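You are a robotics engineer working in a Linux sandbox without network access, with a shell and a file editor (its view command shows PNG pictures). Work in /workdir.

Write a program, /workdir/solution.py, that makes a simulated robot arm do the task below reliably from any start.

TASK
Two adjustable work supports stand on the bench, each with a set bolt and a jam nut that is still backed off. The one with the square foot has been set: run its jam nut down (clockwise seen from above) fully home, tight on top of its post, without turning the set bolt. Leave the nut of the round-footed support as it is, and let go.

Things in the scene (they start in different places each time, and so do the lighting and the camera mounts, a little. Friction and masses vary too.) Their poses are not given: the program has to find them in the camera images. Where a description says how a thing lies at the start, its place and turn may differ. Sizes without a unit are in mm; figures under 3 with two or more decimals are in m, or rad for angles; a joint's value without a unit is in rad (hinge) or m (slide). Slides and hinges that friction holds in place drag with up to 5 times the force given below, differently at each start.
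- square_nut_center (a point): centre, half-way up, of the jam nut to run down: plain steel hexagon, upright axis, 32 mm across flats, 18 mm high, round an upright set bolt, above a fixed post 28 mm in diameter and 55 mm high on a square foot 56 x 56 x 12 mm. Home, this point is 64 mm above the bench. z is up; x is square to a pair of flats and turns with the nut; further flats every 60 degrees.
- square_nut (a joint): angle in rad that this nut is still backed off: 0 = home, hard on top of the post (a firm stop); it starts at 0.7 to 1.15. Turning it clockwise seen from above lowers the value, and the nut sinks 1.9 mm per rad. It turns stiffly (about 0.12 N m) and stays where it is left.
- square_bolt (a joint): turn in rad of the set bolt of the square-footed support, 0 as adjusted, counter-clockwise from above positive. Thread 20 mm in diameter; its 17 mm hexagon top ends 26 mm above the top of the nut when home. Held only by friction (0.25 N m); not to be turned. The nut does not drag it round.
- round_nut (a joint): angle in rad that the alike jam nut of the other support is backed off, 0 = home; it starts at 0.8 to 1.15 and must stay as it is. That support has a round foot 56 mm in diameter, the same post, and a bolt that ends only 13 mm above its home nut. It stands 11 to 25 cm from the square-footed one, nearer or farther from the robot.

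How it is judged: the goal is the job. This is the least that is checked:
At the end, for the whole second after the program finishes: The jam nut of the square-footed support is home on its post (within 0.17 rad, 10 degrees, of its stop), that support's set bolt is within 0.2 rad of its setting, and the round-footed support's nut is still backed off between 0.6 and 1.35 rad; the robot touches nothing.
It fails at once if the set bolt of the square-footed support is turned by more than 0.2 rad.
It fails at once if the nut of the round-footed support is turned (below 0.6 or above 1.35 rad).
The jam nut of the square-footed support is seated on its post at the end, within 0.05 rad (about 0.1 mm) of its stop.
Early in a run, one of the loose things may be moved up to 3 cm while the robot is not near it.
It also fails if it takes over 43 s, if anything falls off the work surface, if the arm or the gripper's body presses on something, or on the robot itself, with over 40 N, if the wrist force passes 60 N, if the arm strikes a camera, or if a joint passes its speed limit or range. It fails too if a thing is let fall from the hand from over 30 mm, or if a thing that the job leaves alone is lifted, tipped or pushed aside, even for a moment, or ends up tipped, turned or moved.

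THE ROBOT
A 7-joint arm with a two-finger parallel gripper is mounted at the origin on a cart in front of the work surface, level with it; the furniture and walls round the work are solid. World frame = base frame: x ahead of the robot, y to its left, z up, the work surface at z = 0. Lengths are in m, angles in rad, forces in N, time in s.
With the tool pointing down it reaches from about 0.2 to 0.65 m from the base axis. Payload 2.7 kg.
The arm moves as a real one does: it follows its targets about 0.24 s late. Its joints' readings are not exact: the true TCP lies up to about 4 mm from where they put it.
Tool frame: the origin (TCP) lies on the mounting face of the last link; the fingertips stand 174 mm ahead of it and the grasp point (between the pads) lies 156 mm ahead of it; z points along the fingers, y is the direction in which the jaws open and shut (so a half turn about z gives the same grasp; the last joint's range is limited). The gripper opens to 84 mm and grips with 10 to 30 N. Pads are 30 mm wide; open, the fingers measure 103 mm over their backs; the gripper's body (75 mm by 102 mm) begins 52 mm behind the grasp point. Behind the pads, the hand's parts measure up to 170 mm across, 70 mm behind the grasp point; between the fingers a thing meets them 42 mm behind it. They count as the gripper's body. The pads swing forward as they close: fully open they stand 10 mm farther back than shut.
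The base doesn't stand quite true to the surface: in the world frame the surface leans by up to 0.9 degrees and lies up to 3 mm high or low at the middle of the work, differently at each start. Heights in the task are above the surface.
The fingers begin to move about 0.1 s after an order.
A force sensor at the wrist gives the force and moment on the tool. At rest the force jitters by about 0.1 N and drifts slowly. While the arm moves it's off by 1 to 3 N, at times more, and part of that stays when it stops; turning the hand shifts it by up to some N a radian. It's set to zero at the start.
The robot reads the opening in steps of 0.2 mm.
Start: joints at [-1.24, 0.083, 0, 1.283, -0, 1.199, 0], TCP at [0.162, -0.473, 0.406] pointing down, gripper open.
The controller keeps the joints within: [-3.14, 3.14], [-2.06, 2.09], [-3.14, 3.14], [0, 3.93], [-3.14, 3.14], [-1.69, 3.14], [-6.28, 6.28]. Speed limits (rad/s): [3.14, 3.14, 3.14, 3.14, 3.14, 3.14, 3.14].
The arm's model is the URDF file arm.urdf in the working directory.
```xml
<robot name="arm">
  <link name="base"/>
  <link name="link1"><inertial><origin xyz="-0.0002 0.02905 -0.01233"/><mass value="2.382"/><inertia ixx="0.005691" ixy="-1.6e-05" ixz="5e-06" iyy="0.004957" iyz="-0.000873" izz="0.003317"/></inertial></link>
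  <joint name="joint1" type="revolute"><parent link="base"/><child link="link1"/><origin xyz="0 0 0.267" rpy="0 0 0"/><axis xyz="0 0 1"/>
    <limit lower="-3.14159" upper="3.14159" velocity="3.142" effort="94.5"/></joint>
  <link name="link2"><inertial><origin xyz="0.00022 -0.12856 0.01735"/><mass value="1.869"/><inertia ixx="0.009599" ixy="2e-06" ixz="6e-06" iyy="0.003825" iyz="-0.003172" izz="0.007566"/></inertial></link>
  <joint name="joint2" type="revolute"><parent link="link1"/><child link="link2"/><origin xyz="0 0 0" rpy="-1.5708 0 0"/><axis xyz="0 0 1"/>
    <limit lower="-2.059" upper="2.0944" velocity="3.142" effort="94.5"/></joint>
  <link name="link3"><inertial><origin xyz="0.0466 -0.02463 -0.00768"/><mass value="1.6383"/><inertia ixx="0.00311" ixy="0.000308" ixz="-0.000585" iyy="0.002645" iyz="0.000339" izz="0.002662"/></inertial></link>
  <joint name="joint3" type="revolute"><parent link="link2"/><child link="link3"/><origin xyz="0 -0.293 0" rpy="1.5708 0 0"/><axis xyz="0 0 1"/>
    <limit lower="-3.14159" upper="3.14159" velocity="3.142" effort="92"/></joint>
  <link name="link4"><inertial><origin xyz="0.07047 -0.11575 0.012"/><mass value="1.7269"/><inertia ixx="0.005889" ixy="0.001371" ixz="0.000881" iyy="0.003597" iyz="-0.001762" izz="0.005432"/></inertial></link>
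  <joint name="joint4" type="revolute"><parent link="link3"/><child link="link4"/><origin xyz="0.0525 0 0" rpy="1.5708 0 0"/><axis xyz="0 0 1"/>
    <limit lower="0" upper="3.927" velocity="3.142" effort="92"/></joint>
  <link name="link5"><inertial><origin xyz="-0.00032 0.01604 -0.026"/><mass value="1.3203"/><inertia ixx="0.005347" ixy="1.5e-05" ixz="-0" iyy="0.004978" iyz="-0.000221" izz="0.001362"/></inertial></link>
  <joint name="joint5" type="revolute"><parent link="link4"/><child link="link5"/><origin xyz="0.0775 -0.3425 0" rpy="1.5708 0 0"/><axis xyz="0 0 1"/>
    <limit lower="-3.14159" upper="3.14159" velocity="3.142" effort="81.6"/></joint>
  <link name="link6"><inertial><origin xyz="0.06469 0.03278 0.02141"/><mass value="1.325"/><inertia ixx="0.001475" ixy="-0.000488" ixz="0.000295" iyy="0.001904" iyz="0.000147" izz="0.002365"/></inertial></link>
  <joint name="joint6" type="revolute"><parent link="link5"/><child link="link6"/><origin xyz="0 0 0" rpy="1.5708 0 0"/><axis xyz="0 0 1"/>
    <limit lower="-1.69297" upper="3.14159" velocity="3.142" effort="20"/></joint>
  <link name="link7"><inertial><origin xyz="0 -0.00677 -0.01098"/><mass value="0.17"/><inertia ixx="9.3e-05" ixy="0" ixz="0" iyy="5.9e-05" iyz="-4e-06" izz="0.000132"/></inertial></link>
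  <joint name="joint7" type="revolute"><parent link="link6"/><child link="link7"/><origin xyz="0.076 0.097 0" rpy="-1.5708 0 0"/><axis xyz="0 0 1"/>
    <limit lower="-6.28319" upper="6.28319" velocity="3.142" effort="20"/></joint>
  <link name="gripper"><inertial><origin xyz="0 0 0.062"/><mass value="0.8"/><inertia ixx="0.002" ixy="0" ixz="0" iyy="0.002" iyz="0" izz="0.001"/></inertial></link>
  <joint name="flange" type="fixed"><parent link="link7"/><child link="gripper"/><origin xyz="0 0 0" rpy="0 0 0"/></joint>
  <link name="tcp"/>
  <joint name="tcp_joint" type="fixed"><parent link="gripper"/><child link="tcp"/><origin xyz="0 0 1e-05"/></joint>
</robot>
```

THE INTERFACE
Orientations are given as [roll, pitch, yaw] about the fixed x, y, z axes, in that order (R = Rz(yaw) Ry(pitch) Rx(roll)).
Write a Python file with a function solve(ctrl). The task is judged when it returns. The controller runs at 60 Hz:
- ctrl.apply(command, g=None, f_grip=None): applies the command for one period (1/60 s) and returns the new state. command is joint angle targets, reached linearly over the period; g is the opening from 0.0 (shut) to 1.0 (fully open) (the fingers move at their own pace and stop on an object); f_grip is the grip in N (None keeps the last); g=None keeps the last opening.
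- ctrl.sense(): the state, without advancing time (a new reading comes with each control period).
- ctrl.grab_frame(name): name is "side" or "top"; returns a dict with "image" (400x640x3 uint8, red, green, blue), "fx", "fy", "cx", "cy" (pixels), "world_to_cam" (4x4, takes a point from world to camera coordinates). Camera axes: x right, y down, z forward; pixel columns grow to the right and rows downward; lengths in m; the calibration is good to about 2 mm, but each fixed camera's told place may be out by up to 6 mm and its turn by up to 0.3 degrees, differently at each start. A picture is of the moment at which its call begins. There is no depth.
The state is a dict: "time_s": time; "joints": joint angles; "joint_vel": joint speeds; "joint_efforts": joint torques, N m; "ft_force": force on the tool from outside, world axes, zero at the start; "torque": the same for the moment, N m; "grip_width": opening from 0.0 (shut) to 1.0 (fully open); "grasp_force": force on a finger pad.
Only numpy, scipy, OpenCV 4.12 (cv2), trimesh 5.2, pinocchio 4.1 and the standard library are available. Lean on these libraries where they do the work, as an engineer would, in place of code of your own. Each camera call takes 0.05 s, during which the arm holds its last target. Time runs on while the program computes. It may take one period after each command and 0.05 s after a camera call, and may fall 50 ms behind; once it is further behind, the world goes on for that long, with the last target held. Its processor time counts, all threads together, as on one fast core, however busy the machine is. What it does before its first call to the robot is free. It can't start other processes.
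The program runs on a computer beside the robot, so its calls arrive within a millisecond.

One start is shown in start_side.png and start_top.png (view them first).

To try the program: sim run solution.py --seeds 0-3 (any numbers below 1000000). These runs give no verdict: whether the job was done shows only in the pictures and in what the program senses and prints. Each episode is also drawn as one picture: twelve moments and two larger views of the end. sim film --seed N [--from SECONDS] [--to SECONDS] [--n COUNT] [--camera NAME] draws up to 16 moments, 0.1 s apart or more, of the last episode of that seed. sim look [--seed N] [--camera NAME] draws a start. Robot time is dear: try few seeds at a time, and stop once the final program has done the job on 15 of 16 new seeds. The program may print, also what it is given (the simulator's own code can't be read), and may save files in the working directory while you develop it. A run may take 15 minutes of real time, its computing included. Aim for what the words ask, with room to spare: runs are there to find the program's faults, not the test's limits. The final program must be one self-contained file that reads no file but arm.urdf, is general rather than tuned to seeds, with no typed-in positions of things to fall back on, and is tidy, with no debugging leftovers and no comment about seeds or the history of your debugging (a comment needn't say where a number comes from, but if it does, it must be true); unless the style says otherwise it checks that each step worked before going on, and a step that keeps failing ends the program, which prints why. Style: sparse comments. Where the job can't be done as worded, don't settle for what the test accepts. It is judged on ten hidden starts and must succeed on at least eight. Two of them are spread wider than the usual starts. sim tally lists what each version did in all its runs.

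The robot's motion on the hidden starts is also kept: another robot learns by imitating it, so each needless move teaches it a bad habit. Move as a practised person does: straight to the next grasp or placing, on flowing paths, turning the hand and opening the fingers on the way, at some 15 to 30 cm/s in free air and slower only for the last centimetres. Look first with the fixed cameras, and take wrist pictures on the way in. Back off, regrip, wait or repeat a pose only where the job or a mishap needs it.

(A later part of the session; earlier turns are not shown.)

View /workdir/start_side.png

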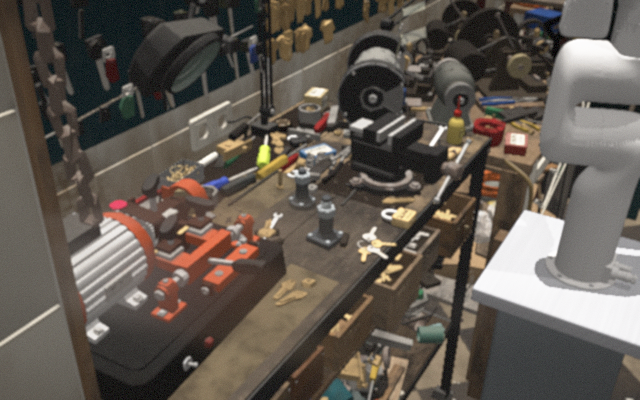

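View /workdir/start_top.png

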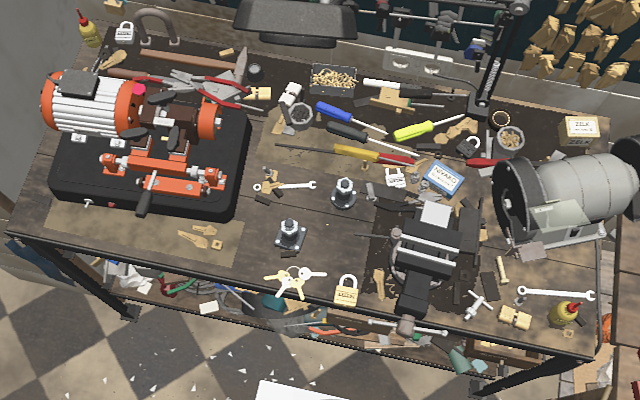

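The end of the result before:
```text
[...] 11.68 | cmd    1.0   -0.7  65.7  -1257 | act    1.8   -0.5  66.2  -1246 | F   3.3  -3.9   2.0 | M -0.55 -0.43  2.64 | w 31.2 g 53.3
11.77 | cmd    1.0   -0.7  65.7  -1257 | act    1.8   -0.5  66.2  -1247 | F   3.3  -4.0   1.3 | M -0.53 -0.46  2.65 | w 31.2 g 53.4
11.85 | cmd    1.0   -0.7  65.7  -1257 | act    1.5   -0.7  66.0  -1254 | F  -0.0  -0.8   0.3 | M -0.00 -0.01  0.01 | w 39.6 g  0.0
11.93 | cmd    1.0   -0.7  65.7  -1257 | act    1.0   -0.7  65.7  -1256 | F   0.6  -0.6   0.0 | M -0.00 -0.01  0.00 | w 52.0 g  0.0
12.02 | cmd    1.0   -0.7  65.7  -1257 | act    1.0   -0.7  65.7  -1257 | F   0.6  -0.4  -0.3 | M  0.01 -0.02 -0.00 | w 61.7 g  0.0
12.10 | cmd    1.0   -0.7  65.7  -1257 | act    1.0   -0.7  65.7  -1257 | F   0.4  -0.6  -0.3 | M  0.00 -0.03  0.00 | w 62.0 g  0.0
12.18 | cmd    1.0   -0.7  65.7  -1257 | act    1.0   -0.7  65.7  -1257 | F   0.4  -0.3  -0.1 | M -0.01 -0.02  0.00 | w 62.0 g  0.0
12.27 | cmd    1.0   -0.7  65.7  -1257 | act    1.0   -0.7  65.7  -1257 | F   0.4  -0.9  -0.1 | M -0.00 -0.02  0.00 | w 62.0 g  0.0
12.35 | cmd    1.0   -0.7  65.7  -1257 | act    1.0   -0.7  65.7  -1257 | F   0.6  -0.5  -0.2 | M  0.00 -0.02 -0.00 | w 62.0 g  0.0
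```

```bash
cd /workdir; python - <<'E'
import numpy as np,re
L=np.load('data/l0.npy');v=abs(np.diff(L[:,17:],axis=0))*60;print(v.max(0).round(2),L[v.argmax(0),0], np.diff(L[:,0]).max())
v=open('vis.py').read();m=open('mot.py').read()
v=re.sub(r"    global .*\n","",v).replace("if score < 0:","if score < 1.05 or score - rival < 0.03:")
v=v.replace("import BPoly, CubicSpline","import BPoly, CubicHermiteSpline")
m=m[:m.index("def timed")].replace("0.062","0.066").replace('MODEL = pin','SEATED_TORQUE = 1.0  # N m, well above the stiffest free running\nMODEL = pin')
m+='''def follow(arm, path, limit, acceleration=0.6):
    """Move along the path from rest to rest, hand open, within the speed limit of each point."""
    ds = np.linalg.norm(np.diff(path[:, :3], axis=0), axis=1)
    s = np.append(0, np.cumsum(ds))
    limit = np.concatenate([[0], np.broadcast_to(limit, s.shape)[1:-1], [0]])
    speed = np.sqrt((limit ** 2 + 2 * acceleration * np.abs(s[:, None] - s)).min(1))
    t = np.append(0, np.cumsum(2 * ds / (speed[1:] + speed[:-1])))
    motion = CubicHermiteSpline(t, path, np.gradient(path, s, axis=0) * speed[:, None])
    allowed = np.linalg.norm(arm.wrench()[:3]) + 15
    for target in motion(np.linspace(0, t[-1], int(t[-1] / DT) + 2)[1:]):
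        arm.step(target, CLEAR_OPENING)
        if np.linalg.norm(arm.wrench()[:3]) > allowed and path[-1, 2] < path[0, 2]:
            raise Failure("the hand met something on the way in")


def route(high, low):
    """Path across the things on the bench, turning on the way, then in a curve down over the bolt."""
    corner, leave = low + [0, 0, 0.145, 0], low + [0, 0, 0.06, 0]
    back = np.append(high[:3] - corner[:3], 0)
    entry = corner + 0.11 * back / np.linalg.norm(back)
    across = np.linspace(high, entry, 100, endpoint=False)
    across[:, 3] = high[3] + (low[3] - high[3]) * np.sin(np.linspace(0, np.pi / 2, 100)) ** 2
    bend = BPoly(np.array([entry, corner, leave])[:, None], [0, 1])(np.linspace(0, 1, 40, endpoint=False))
    return np.vstack([across, bend, np.linspace(leave, low, 30)])


def reach_nut(arm, centre, flats_yaw):
    # Half-way through the turn the jaws lie along x, clear of the machines to either side.
    yaw = flats_yaw + np.pi / 2
    yaw += SIXTH * np.round((-np.pi / 2 + 0.5 - yaw) / SIXTH)
    grasp = np.append(centre + [0, 0, 0.005], yaw)  # a little high, to keep the palm off the bolt
    path = route(arm.target, grasp)
    follow(arm, path, np.interp(path[:, 2] - grasp[2], [0.025, 0.13], [0.07, 0.28]))
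    for _ in range(60):
        if np.linalg.norm(arm.pose()[:3] - grasp[:3]) < 0.006:
            return
        arm.step(grasp)
    raise Failure("the hand did not get down to the nut")


def give_way(arm):
    """One period's move that eases the force between the hand and the fixed support."""
    force = arm.wrench()[:3]
    if np.linalg.norm(force) > 40:
        raise Failure("too much force on the support")
    return np.append(force * [3.5e-4, 3.5e-4, 1.5e-4], 0) * DT


def grip_nut(arm):
    """Close lightly, letting the nut centre the hand."""
    arm.tare()
    for t in np.arange(0, 5, DT):
        arm.step(arm.target + give_way(arm), max(0.024, CLEAR_OPENING - 0.05 * t), 10)
        if arm.opening() < NUT_FLATS - 0.0025:
            raise Failure("the fingers missed the nut")
        if arm.opening() < NUT_FLATS + 0.003 and arm.state["grasp_force"] > 6 and np.linalg.norm(arm.wrench()[:2]) < 6:
            return
    raise Failure("the fingers did not settle on the flats of the nut")


def run_down(arm):
    """Turn clockwise until the nut stands firm against its post; returns the angle turned."""
    start = arm.pose()[3]
    lever = np.zeros(3)  # from the bolt's axis to the hand's, learnt from how the hand has to give way
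    torques, speed, stopped = [], 0.0, False
    for _ in range(int(9 / DT)):
        yaw = arm.pose()[3]
        torques.append(arm.wrench()[5])
        if min(torques[-12:]) > SEATED_TORQUE:
            return start - yaw
        if start - yaw > 1.5 or abs(arm.opening() - NUT_FLATS) > 0.004:
            raise Failure("the fingers slipped on the nut")
        resisting = start - yaw > 0.3 and torques[-1] > np.median(torques[-30:]) + 0.2
        if not stopped and (resisting or torques[-1] > SEATED_TORQUE):
            stopped, speed = True, 0.0
            arm.target[3] = max(arm.target[3], yaw - 0.05)  # the target runs ahead of the lagging arm
        if stopped:
            wanted = 0.1 if torques[-1] < 1.1 * SEATED_TORQUE else 0.0
        else:
            wanted = np.interp(start - arm.target[3], [0.55, 0.75], [0.65, 0.35])
        speed = min(wanted, speed + 2 * DT)
        turn, give = -speed * DT, give_way(arm)
        swing = turn * np.cross([0, 0, 1], lever)
        lever += swing + 2 * np.cross([0, 0, 1], give[:3])
        arm.step(arm.target + give + [*swing[:2], LEAD * turn, turn], 0.024, 25)
    raise Failure("the nut met no firm stop")


def let_go(arm):
    for _ in range(60):
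        arm.step(arm.target, CLEAR_OPENING)
        if arm.opening() > NUT_FLATS + 0.006:
            return
    raise Failure("the fingers did not open")


def solve(ctrl):
    arm = Arm(ctrl)
    lookout = arm.target
    try:
        for last_try in (False, True):
            centre, flats_yaw = locate_nut([View(ctrl.grab_frame(name), name) for name in ("top", "side")])
            mishap = None
            try:
                reach_nut(arm, centre, flats_yaw)
                grip_nut(arm)
                turned = run_down(arm)
            except Failure as failure:
                mishap, arm.target = failure, arm.pose()
            let_go(arm)
            if mishap is None or last_try:
                break
            print(f"Looking again: {mishap}")
            follow(arm, route(lookout, arm.target)[::-1], 0.28)
        follow(arm, np.linspace(arm.target, arm.target + [0, 0, 0.08, 0], 30), 0.2)
        if mishap:
            raise mishap
        if turned < 0.5 and not last_try:
            raise Failure(f"the nut jammed after only {turned:.2f} rad")
        print(f"Nut seated after {turned:.2f} rad")
    except Failure as failure:
        print(f"Stopped: {failure}")
'''
open('solution.py','w').write(v+m)
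s=open('logw.py').read()
s=s.replace("def solve(ctrl):\n",'''FR={}
_init=View.__init__
def _i(self,f,n): FR.setdefault(n,f); _init(self,f,n)
View.__init__=_i
def solve(ctrl):
''').replace('print("tag",tag)','print("tag",tag); import pickle; pickle.dump([FR],open(f"data/cap_{tag}.pkl","wb"))')
open('logw.py','w').write(s)
E
cat > run.sh <<'E'
sim run dev.py --seeds $1 | awk '/^seed/{s=$2;sub(":","",s)} /^ *tag/{system("mv data/log_"$2".npy data/l"s".npy; mv data/cap_"$2".pkl data/s"s".pkl");next} {print}'
E
cat solution.py logw.py > dev.py; bash run.sh 1; bash run.sh 6; bash run.sh 11; python pl.py 11 3.7 5
```

```text
[2.76 0.93 3.19 0.7  0.88 0.62 1.04] [3.2667 3.2    3.2667 0.9    3.3333 3.2333 3.2   ] 0.01670000000000016
seed 1: ran (9.93 s, 0.37 s of it while the program computed)
  peaks (forces smoothed over 0.04 s; joint_speed as a share of its limit): {'wrist_N': 13.55, 'joint_speed': 0.26}
  printed:
    numpy/_core/fromnumeric.py:3860: RuntimeWarning: Mean of empty slice.
      return _methods._mean(a, axis=axis, dtype=dtype,
    numpy/_core/_methods.py:144: RuntimeWarning: invalid value encountered in scalar divide
      ret = ret.dtype.type(ret / rcount)
    Nut seated after 0.83 rad
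seed 1 drawn, picture: /workdir/pics/film_22_1.png
1 run
seed 6: ran (9.1 s, 0.33 s of it while the program computed)
  peaks (forces smoothed over 0.04 s; joint_speed as a share of its limit): {'wrist_N': 7.57, 'joint_speed': 0.25}
  printed:
    numpy/_core/fromnumeric.py:3860: RuntimeWarning: Mean of empty slice.
      return _methods._mean(a, axis=axis, dtype=dtype,
    numpy/_core/_methods.py:144: RuntimeWarning: invalid value encountered in scalar divide
      ret = ret.dtype.type(ret / rcount)
    Nut seated after 0.84 rad
seed 6 drawn, picture: /workdir/pics/film_23_6.png
1 run
seed 11: ran (10.41 s, 0.38 s of it while the program computed)
  peaks (forces smoothed over 0.04 s; joint_speed as a share of its limit): {'wrist_N': 18.84, 'joint_speed': 0.25}
  printed:
    numpy/_core/fromnumeric.py:3860: RuntimeWarning: Mean of empty slice.
      return _methods._mean(a, axis=axis, dtype=dtype,
    numpy/_core/_methods.py:144: RuntimeWarning: invalid value encountered in scalar divide
      ret = ret.dtype.type(ret / rcount)
    Nut seated after 1.04 rad
seed 11 drawn, picture: /workdir/pics/film_24_11.png
1 run
 3.71 | cmd    0.0    0.0  95.8      0 | act   -0.3   -0.7 118.0      0 | F  -0.4   0.5   0.2 | M -0.01 -0.00 -0.00 | w 66.0 g  0.0
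 3.79 | cmd    0.0    0.0  90.0      0 | act   -0.1   -0.4 109.3     -0 | F   0.5   0.1  -0.6 | M -0.00 -0.01  0.00 | w 66.0 g  0.0
 3.88 | cmd    0.0    0.0  84.1      0 | act   -0.1   -0.2 101.9     -0 | F  -0.2   0.4  -0.2 | M -0.01 -0.01  0.00 | w 66.0 g  0.0
 3.96 | cmd    0.0    0.0  78.3      0 | act   -0.0   -0.2  95.3     -0 | F   0.4   0.4  -0.0 | M -0.00 -0.01  0.00 | w 66.0 g  0.0
 4.04 | cmd    0.0    0.0  72.9      0 | act    0.0   -0.1  89.1     -0 | F   0.3   0.1   0.1 | M -0.01 -0.00  0.00 | w 66.0 g  0.0
 4.12 | cmd    0.0    0.0  70.8      0 | act    0.1   -0.1  83.1     -0 | F  -0.3  -0.6  -0.2 | M -0.00 -0.01  0.00 | w 66.0 g  0.0
 4.21 | cmd    0.0    0.0  70.8      0 | act   -0.0   -0.1  77.8     -0 | F  -0.3  -0.4  -0.4 | M -0.02 -0.00  0.00 | w 66.0 g  0.0
 4.29 | cmd    0.0    0.0  70.8      0 | act   -0.2   -0.1  74.3     -0 | F   0.2   0.2  -0.1 | M -0.00  0.01  0.00 | w 66.0 g  0.0
 4.38 | cmd    0.0    0.0  70.8      0 | act   -0.2   -0.1  72.3      0 | F   0.6  -0.2   0.3 | M -0.00  0.00 -0.00 | w 65.3 g  0.0
 4.46 | cmd    0.0    0.0  70.8      0 | act   -0.1    0.0  71.5      0 | F  -0.0   0.1   0.5 | M -0.00  0.01  0.01 | w 61.4 g  0.0
 4.54 | cmd    0.0    0.0  70.8      0 | act   -0.1    0.0  71.1      0 | F   0.4   0.2   0.4 | M -0.00  0.00  0.01 | w 57.2 g  0.0
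 4.62 | cmd    0.0    0.0  70.8      0 | act   -0.0    0.0  70.9     -0 | F  -0.2   0.2   0.5 | M  0.00  0.00  0.01 | w 53.1 g  0.0
 4.71 | cmd    0.0    0.0  70.8      0 | act    0.0    0.0  70.9      0 | F   0.2  -0.0   0.6 | M -0.00 -0.00  0.01 | w 48.8 g  0.0
 4.79 | cmd    0.0    0.0  70.8      0 | act    0.0    0.0  70.8      0 | F   0.4   0.1   0.8 | M  0.00  0.01  0.00 | w 44.7 g  0.0
 4.88 | cmd    0.0    0.0  70.8      0 | act   -0.1   -0.2  70.8     -0 | F  -2.7  -3.2   5.0 | M -0.62  0.60  0.00 | w 40.7 g  2.3
 4.96 | cmd   -0.1   -0.1  70.9      0 | act   -0.5   -1.5  71.0     -2 | F  -7.4  -6.2   9.4 | M -1.11  1.43 -0.02 | w 36.7 g  4.6
 5.04 | cmd   -0.3   -0.3  71.0      0 | act   -1.0   -2.8  71.1     -3 | F -11.7  -9.0  13.6 | M -1.61  2.11 -0.02 | w 32.8 g  6.9
 5.12 | cmd   -0.7   -0.5  71.2      0 | act   -1.2   -3.2  71.2     -4 | F -10.3  -6.5  11.5 | M -1.26  1.84  0.02 | w 32.1 g  9.4
 5.21 | cmd   -1.0   -0.7  71.3      0 | act   -1.3   -3.2  71.2     -3 | F  -9.2  -6.5   9.3 | M -1.19  1.57  0.03 | w 32.1 g  9.3
 5.29 | cmd   -1.2   -0.9  71.4      0 | act   -1.4   -3.3  71.2     -3 | F  -7.4  -5.9   7.3 | M -1.08  1.29  0.03 | w 32.1 g  9.4
 5.38 | cmd   -1.4   -1.1  71.5      0 | act   -1.6   -3.3  71.2     -3 | F  -6.1  -5.4   5.9 | M -0.98  1.02  0.03 | w 32.1 g  9.5
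 5.46 | cmd   -1.6   -1.3  71.6      0 | act   -1.7   -3.3  71.3     -3 | F  -4.9  -5.3   4.0 | M -0.88  0.76  0.04 | w 32.1 g  9.6
 5.54 | cmd   -1.7   -1.4  71.6      0 | act   -1.8   -3.4  71.3     -3 | F  -3.6  -4.7   2.9 | M -0.79  0.54  0.05 | w 32.1 g  9.7
 5.62 | cmd   -1.8   -1.6  71.7     -3 | act   -1.8   -3.4  71.5     -3 | F  -3.1  -4.5   1.7 | M -0.71  0.43  0.08 | w 31.0 g 33.1
 5.71 | cmd   -1.9   -1.7  71.7    -20 | act   -1.9   -3.4  71.5     -3 | F  -2.4  -4.7   2.0 | M -0.69  0.30  0.08 | w 31.0 g 33.2
 5.79 | cmd   -2.0   -1.9  71.6    -51 | act   -2.0   -3.4  71.5     -7 | F  -1.7  -4.4   1.1 | M -0.62  0.16  0.11 | w 31.0 g 33.2
 5.88 | cmd   -2.1   -2.0  71.6    -95 | act   -2.0   -3.5  71.4    -18 | F  -0.7  -3.8   0.6 | M -0.57  0.02  0.11 | w 31.0 g 33.1
 5.96 | cmd   -2.1   -2.2  71.5   -149 | act   -2.0   -3.5  71.4    -41 | F  -0.2  -3.5  -0.3 | M -0.48 -0.12  0.12 | w 31.0 g 33.0
 6.04 | cmd   -2.1   -2.3  71.4   -203 | act   -2.0   -3.4  71.3    -75 | F   0.1  -3.2  -1.2 | M -0.39 -0.27  0.13 | w 31.0 g 33.0
 6.12 | cmd   -2.2   -2.5  71.2   -257 | act   -2.0   -3.4  71.3   -118 | F   1.3  -2.8  -1.4 | M -0.32 -0.43  0.14 | w 31.0 g 32.9
 6.21 | cmd   -2.2   -2.6  71.1   -311 | act   -1.9   -3.4  71.2   -166 | F   1.8  -1.8  -2.0 | M -0.24 -0.58  0.15 | w 31.0 g 32.8
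 6.29 | cmd   -2.1   -2.8  71.0   -366 | act   -1.8   -3.3  71.1   -218 | F   2.3  -1.9  -2.9 | M -0.17 -0.73  0.15 | w 31.0 g 32.7
 6.38 | cmd   -2.1   -2.9  70.8   -420 | act   -1.7   -3.3  71.0   -270 | F   2.3  -1.8  -3.4 | M -0.13 -0.85  0.15 | w 31.0 g 32.7
 6.46 | cmd   -2.0   -3.1  70.7   -474 | act   -1.6   -3.3  70.9   -323 | F   3.1  -1.3  -4.2 | M -0.08 -0.96  0.15 | w 31.0 g 32.7
 6.54 | cmd   -2.0   -3.2  70.5   -528 | act   -1.5   -3.3  70.8   -377 | F   3.7  -0.5  -4.0 | M -0.04 -1.04  0.16 | w 31.0 g 32.6
 6.62 | cmd   -1.9   -3.3  70.4   -582 | act   -1.4   -3.3  70.7   -431 | F   3.8   0.3  -4.2 | M -0.01 -1.12  0.15 | w 31.0 g 32.6
 6.71 | cmd   -1.8   -3.4  70.2   -630 | act   -1.2   -3.3  70.6   -485 | F   4.9  -0.0  -4.9 | M  0.02 -1.17  0.16 | w 31.0 g 32.6
 6.79 | cmd   -1.7   -3.4  70.1   -672 | act   -1.1   -3.3  70.5   -538 | F   4.5  -0.3  -4.5 | M  0.02 -1.20  0.15 | w 31.0 g 32.6
 6.88 | cmd   -1.5   -3.5  70.0   -709 | act   -1.0   -3.4  70.4   -587 | F   4.4   0.5  -3.7 | M  0.03 -1.20  0.15 | w 31.0 g 32.6
 6.96 | cmd   -1.4   -3.5  69.9   -742 | act   -0.8   -3.4  70.4   -633 | F   4.8   0.0  -3.5 | M  0.02 -1.17  0.15 | w 31.0 g 32.7
 7.04 | cmd   -1.2   -3.6  69.8   -772 | act   -0.7   -3.4  70.3   -674 | F   4.1   0.5  -3.1 | M  0.03 -1.13  0.15 | w 31.0 g 32.7
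 7.12 | cmd   -1.1   -3.6  69.7   -801 | act   -0.6   -3.4  70.2   -711 | F   3.2   0.5  -2.6 | M  0.02 -1.07  0.14 | w 31.0 g 32.8
 7.21 | cmd   -1.0   -3.7  69.6   -830 | act   -0.5   -3.4  70.1   -744 | F   3.1   0.2  -2.1 | M  0.02 -0.99  0.14 | w 31.0 g 32.8
 7.29 | cmd   -0.9   -3.7  69.5   -859 | act   -0.3   -3.4  70.1   -775 | F   2.9   0.1  -1.7 | M  0.01 -0.93  0.14 | w 31.0 g 32.8
 7.38 | cmd   -0.8   -3.7  69.4   -889 | act   -0.3   -3.4  70.0   -805 | F   2.7   0.6  -2.2 | M  0.01 -0.88  0.14 | w 31.0 g 32.9
 7.46 | cmd   -0.7   -3.8  69.4   -918 | act   -0.2   -3.4  70.0   -835 | F   2.4   0.1  -1.4 | M  0.01 -0.82  0.13 | w 31.0 g 32.9
 7.54 | cmd   -0.6   -3.8  69.3   -947 | act   -0.1   -3.5  69.9   -864 | F   1.9   0.3  -1.0 | M  0.00 -0.79  0.13 | w 31.0 g 32.9
 7.62 | cmd   -0.5   -3.8  69.2   -976 | act    0.0   -3.5  69.9   -894 | F   1.7   0.3  -0.6 | M -0.01 -0.74  0.13 | w 31.0 g 33.0
 7.71 | cmd   -0.4   -3.9  69.2  -1005 | act    0.1   -3.5  69.8   -923 | F   1.9   0.6  -0.4 | M -0.01 -0.71  0.13 | w 31.0 g 33.0
 7.79 | cmd   -0.3   -3.9  69.1  -1034 | act    0.2   -3.5  69.7   -952 | F   2.1   0.6  -0.2 | M -0.02 -0.69  0.13 | w 31.0 g 33.0
 7.88 | cmd   -0.2   -4.0  69.1  -1064 | act    0.3   -3.5  69.7   -981 | F   1.4   0.3   0.0 | M -0.02 -0.67  0.13 | w 31.0 g 33.0
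 7.96 | cmd   -0.1   -4.0  69.0  -1050 | act    0.4   -3.5  69.7  -1009 | F   1.1   0.3   0.1 | M -0.15 -0.60  0.72 | w 31.0 g 35.5
 8.04 | cmd   -0.1   -4.0  69.0  -1058 | act    0.4   -3.5  69.7  -1032 | F   1.2  -0.5   0.6 | M -0.26 -0.58  1.21 | w 31.0 g 37.7
 8.12 | cmd   -0.0   -4.0  69.0  -1058 | act    0.5   -3.5  69.7  -1041 | F   1.1  -0.9   1.1 | M -0.32 -0.53  1.41 | w 31.0 g 38.7
 8.21 | cmd    0.0   -4.0  69.0  -1058 | act    0.5   -3.4  69.7  -1046 | F   0.9  -1.1   1.1 | M -0.35 -0.49  1.52 | w 31.0 g 39.3
 8.29 | cmd    0.0   -4.0  69.0  -1058 | act    0.5   -3.4  69.7  -1049 | F   0.7  -0.9   1.4 | M -0.34 -0.45  1.58 | w 31.0 g 39.6
 8.38 | cmd    0.0   -4.0  69.1  -1058 | act   -0.1   -3.7  69.1  -1055 | F  -0.3  -0.4   0.3 | M  0.01  0.01  0.00 | w 42.0 g  0.0
 8.46 | cmd    0.0   -4.0  71.9  -1058 | act   -0.0   -3.9  69.0  -1057 | F  -0.1  -0.1   0.7 | M  0.01  0.00 -0.01 | w 54.5 g  0.0
 8.54 | cmd    0.0   -4.0  78.7  -1058 | act   -0.1   -4.1  69.4  -1058 | F  -0.0  -0.2   0.1 | M  0.02  0.01 -0.01 | w 65.5 g  0.0
 8.62 | cmd    0.0   -4.0  89.4  -1058 | act   -0.2   -4.1  71.2  -1058 | F  -0.0  -0.2   0.2 | M  0.01  0.01  0.00 | w 66.0 g  0.0
 8.71 | cmd    0.0   -4.0 104.1  -1058 | act   -0.4   -4.2  75.8  -1058 | F  -0.4   0.0  -0.1 | M  0.01  0.01  0.00 | w 66.0 g  0.0
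 8.79 | cmd    0.0   -4.0 120.3  -1058 | act   -0.4   -4.2  83.8  -1058 | F  -0.1  -0.3   0.3 | M  0.01  0.01 -0.01 | w 66.0 g  0.0
 8.88 | cmd    0.0   -4.0 133.4  -1058 | act   -0.2   -4.3  95.2  -1058 | F   0.9  -0.6   0.8 | M  0.01  0.01 -0.01 | w 66.0 g  0.0
 8.96 | cmd    0.0   -4.0 142.6  -1058 | act    0.1   -4.3 108.8  -1058 | F  -0.6  -0.4   0.3 | M  0.01  0.01 -0.00 | w 66.0 g  0.0
 9.04 | cmd    0.0   -4.0 147.8  -1058 | act    0.5   -4.2 122.0  -1059 | F  -0.7  -0.5   1.0 | M  0.02  0.00  0.00 | w 66.0 g  0.0
```

View /workdir/pics/film_23_6.png

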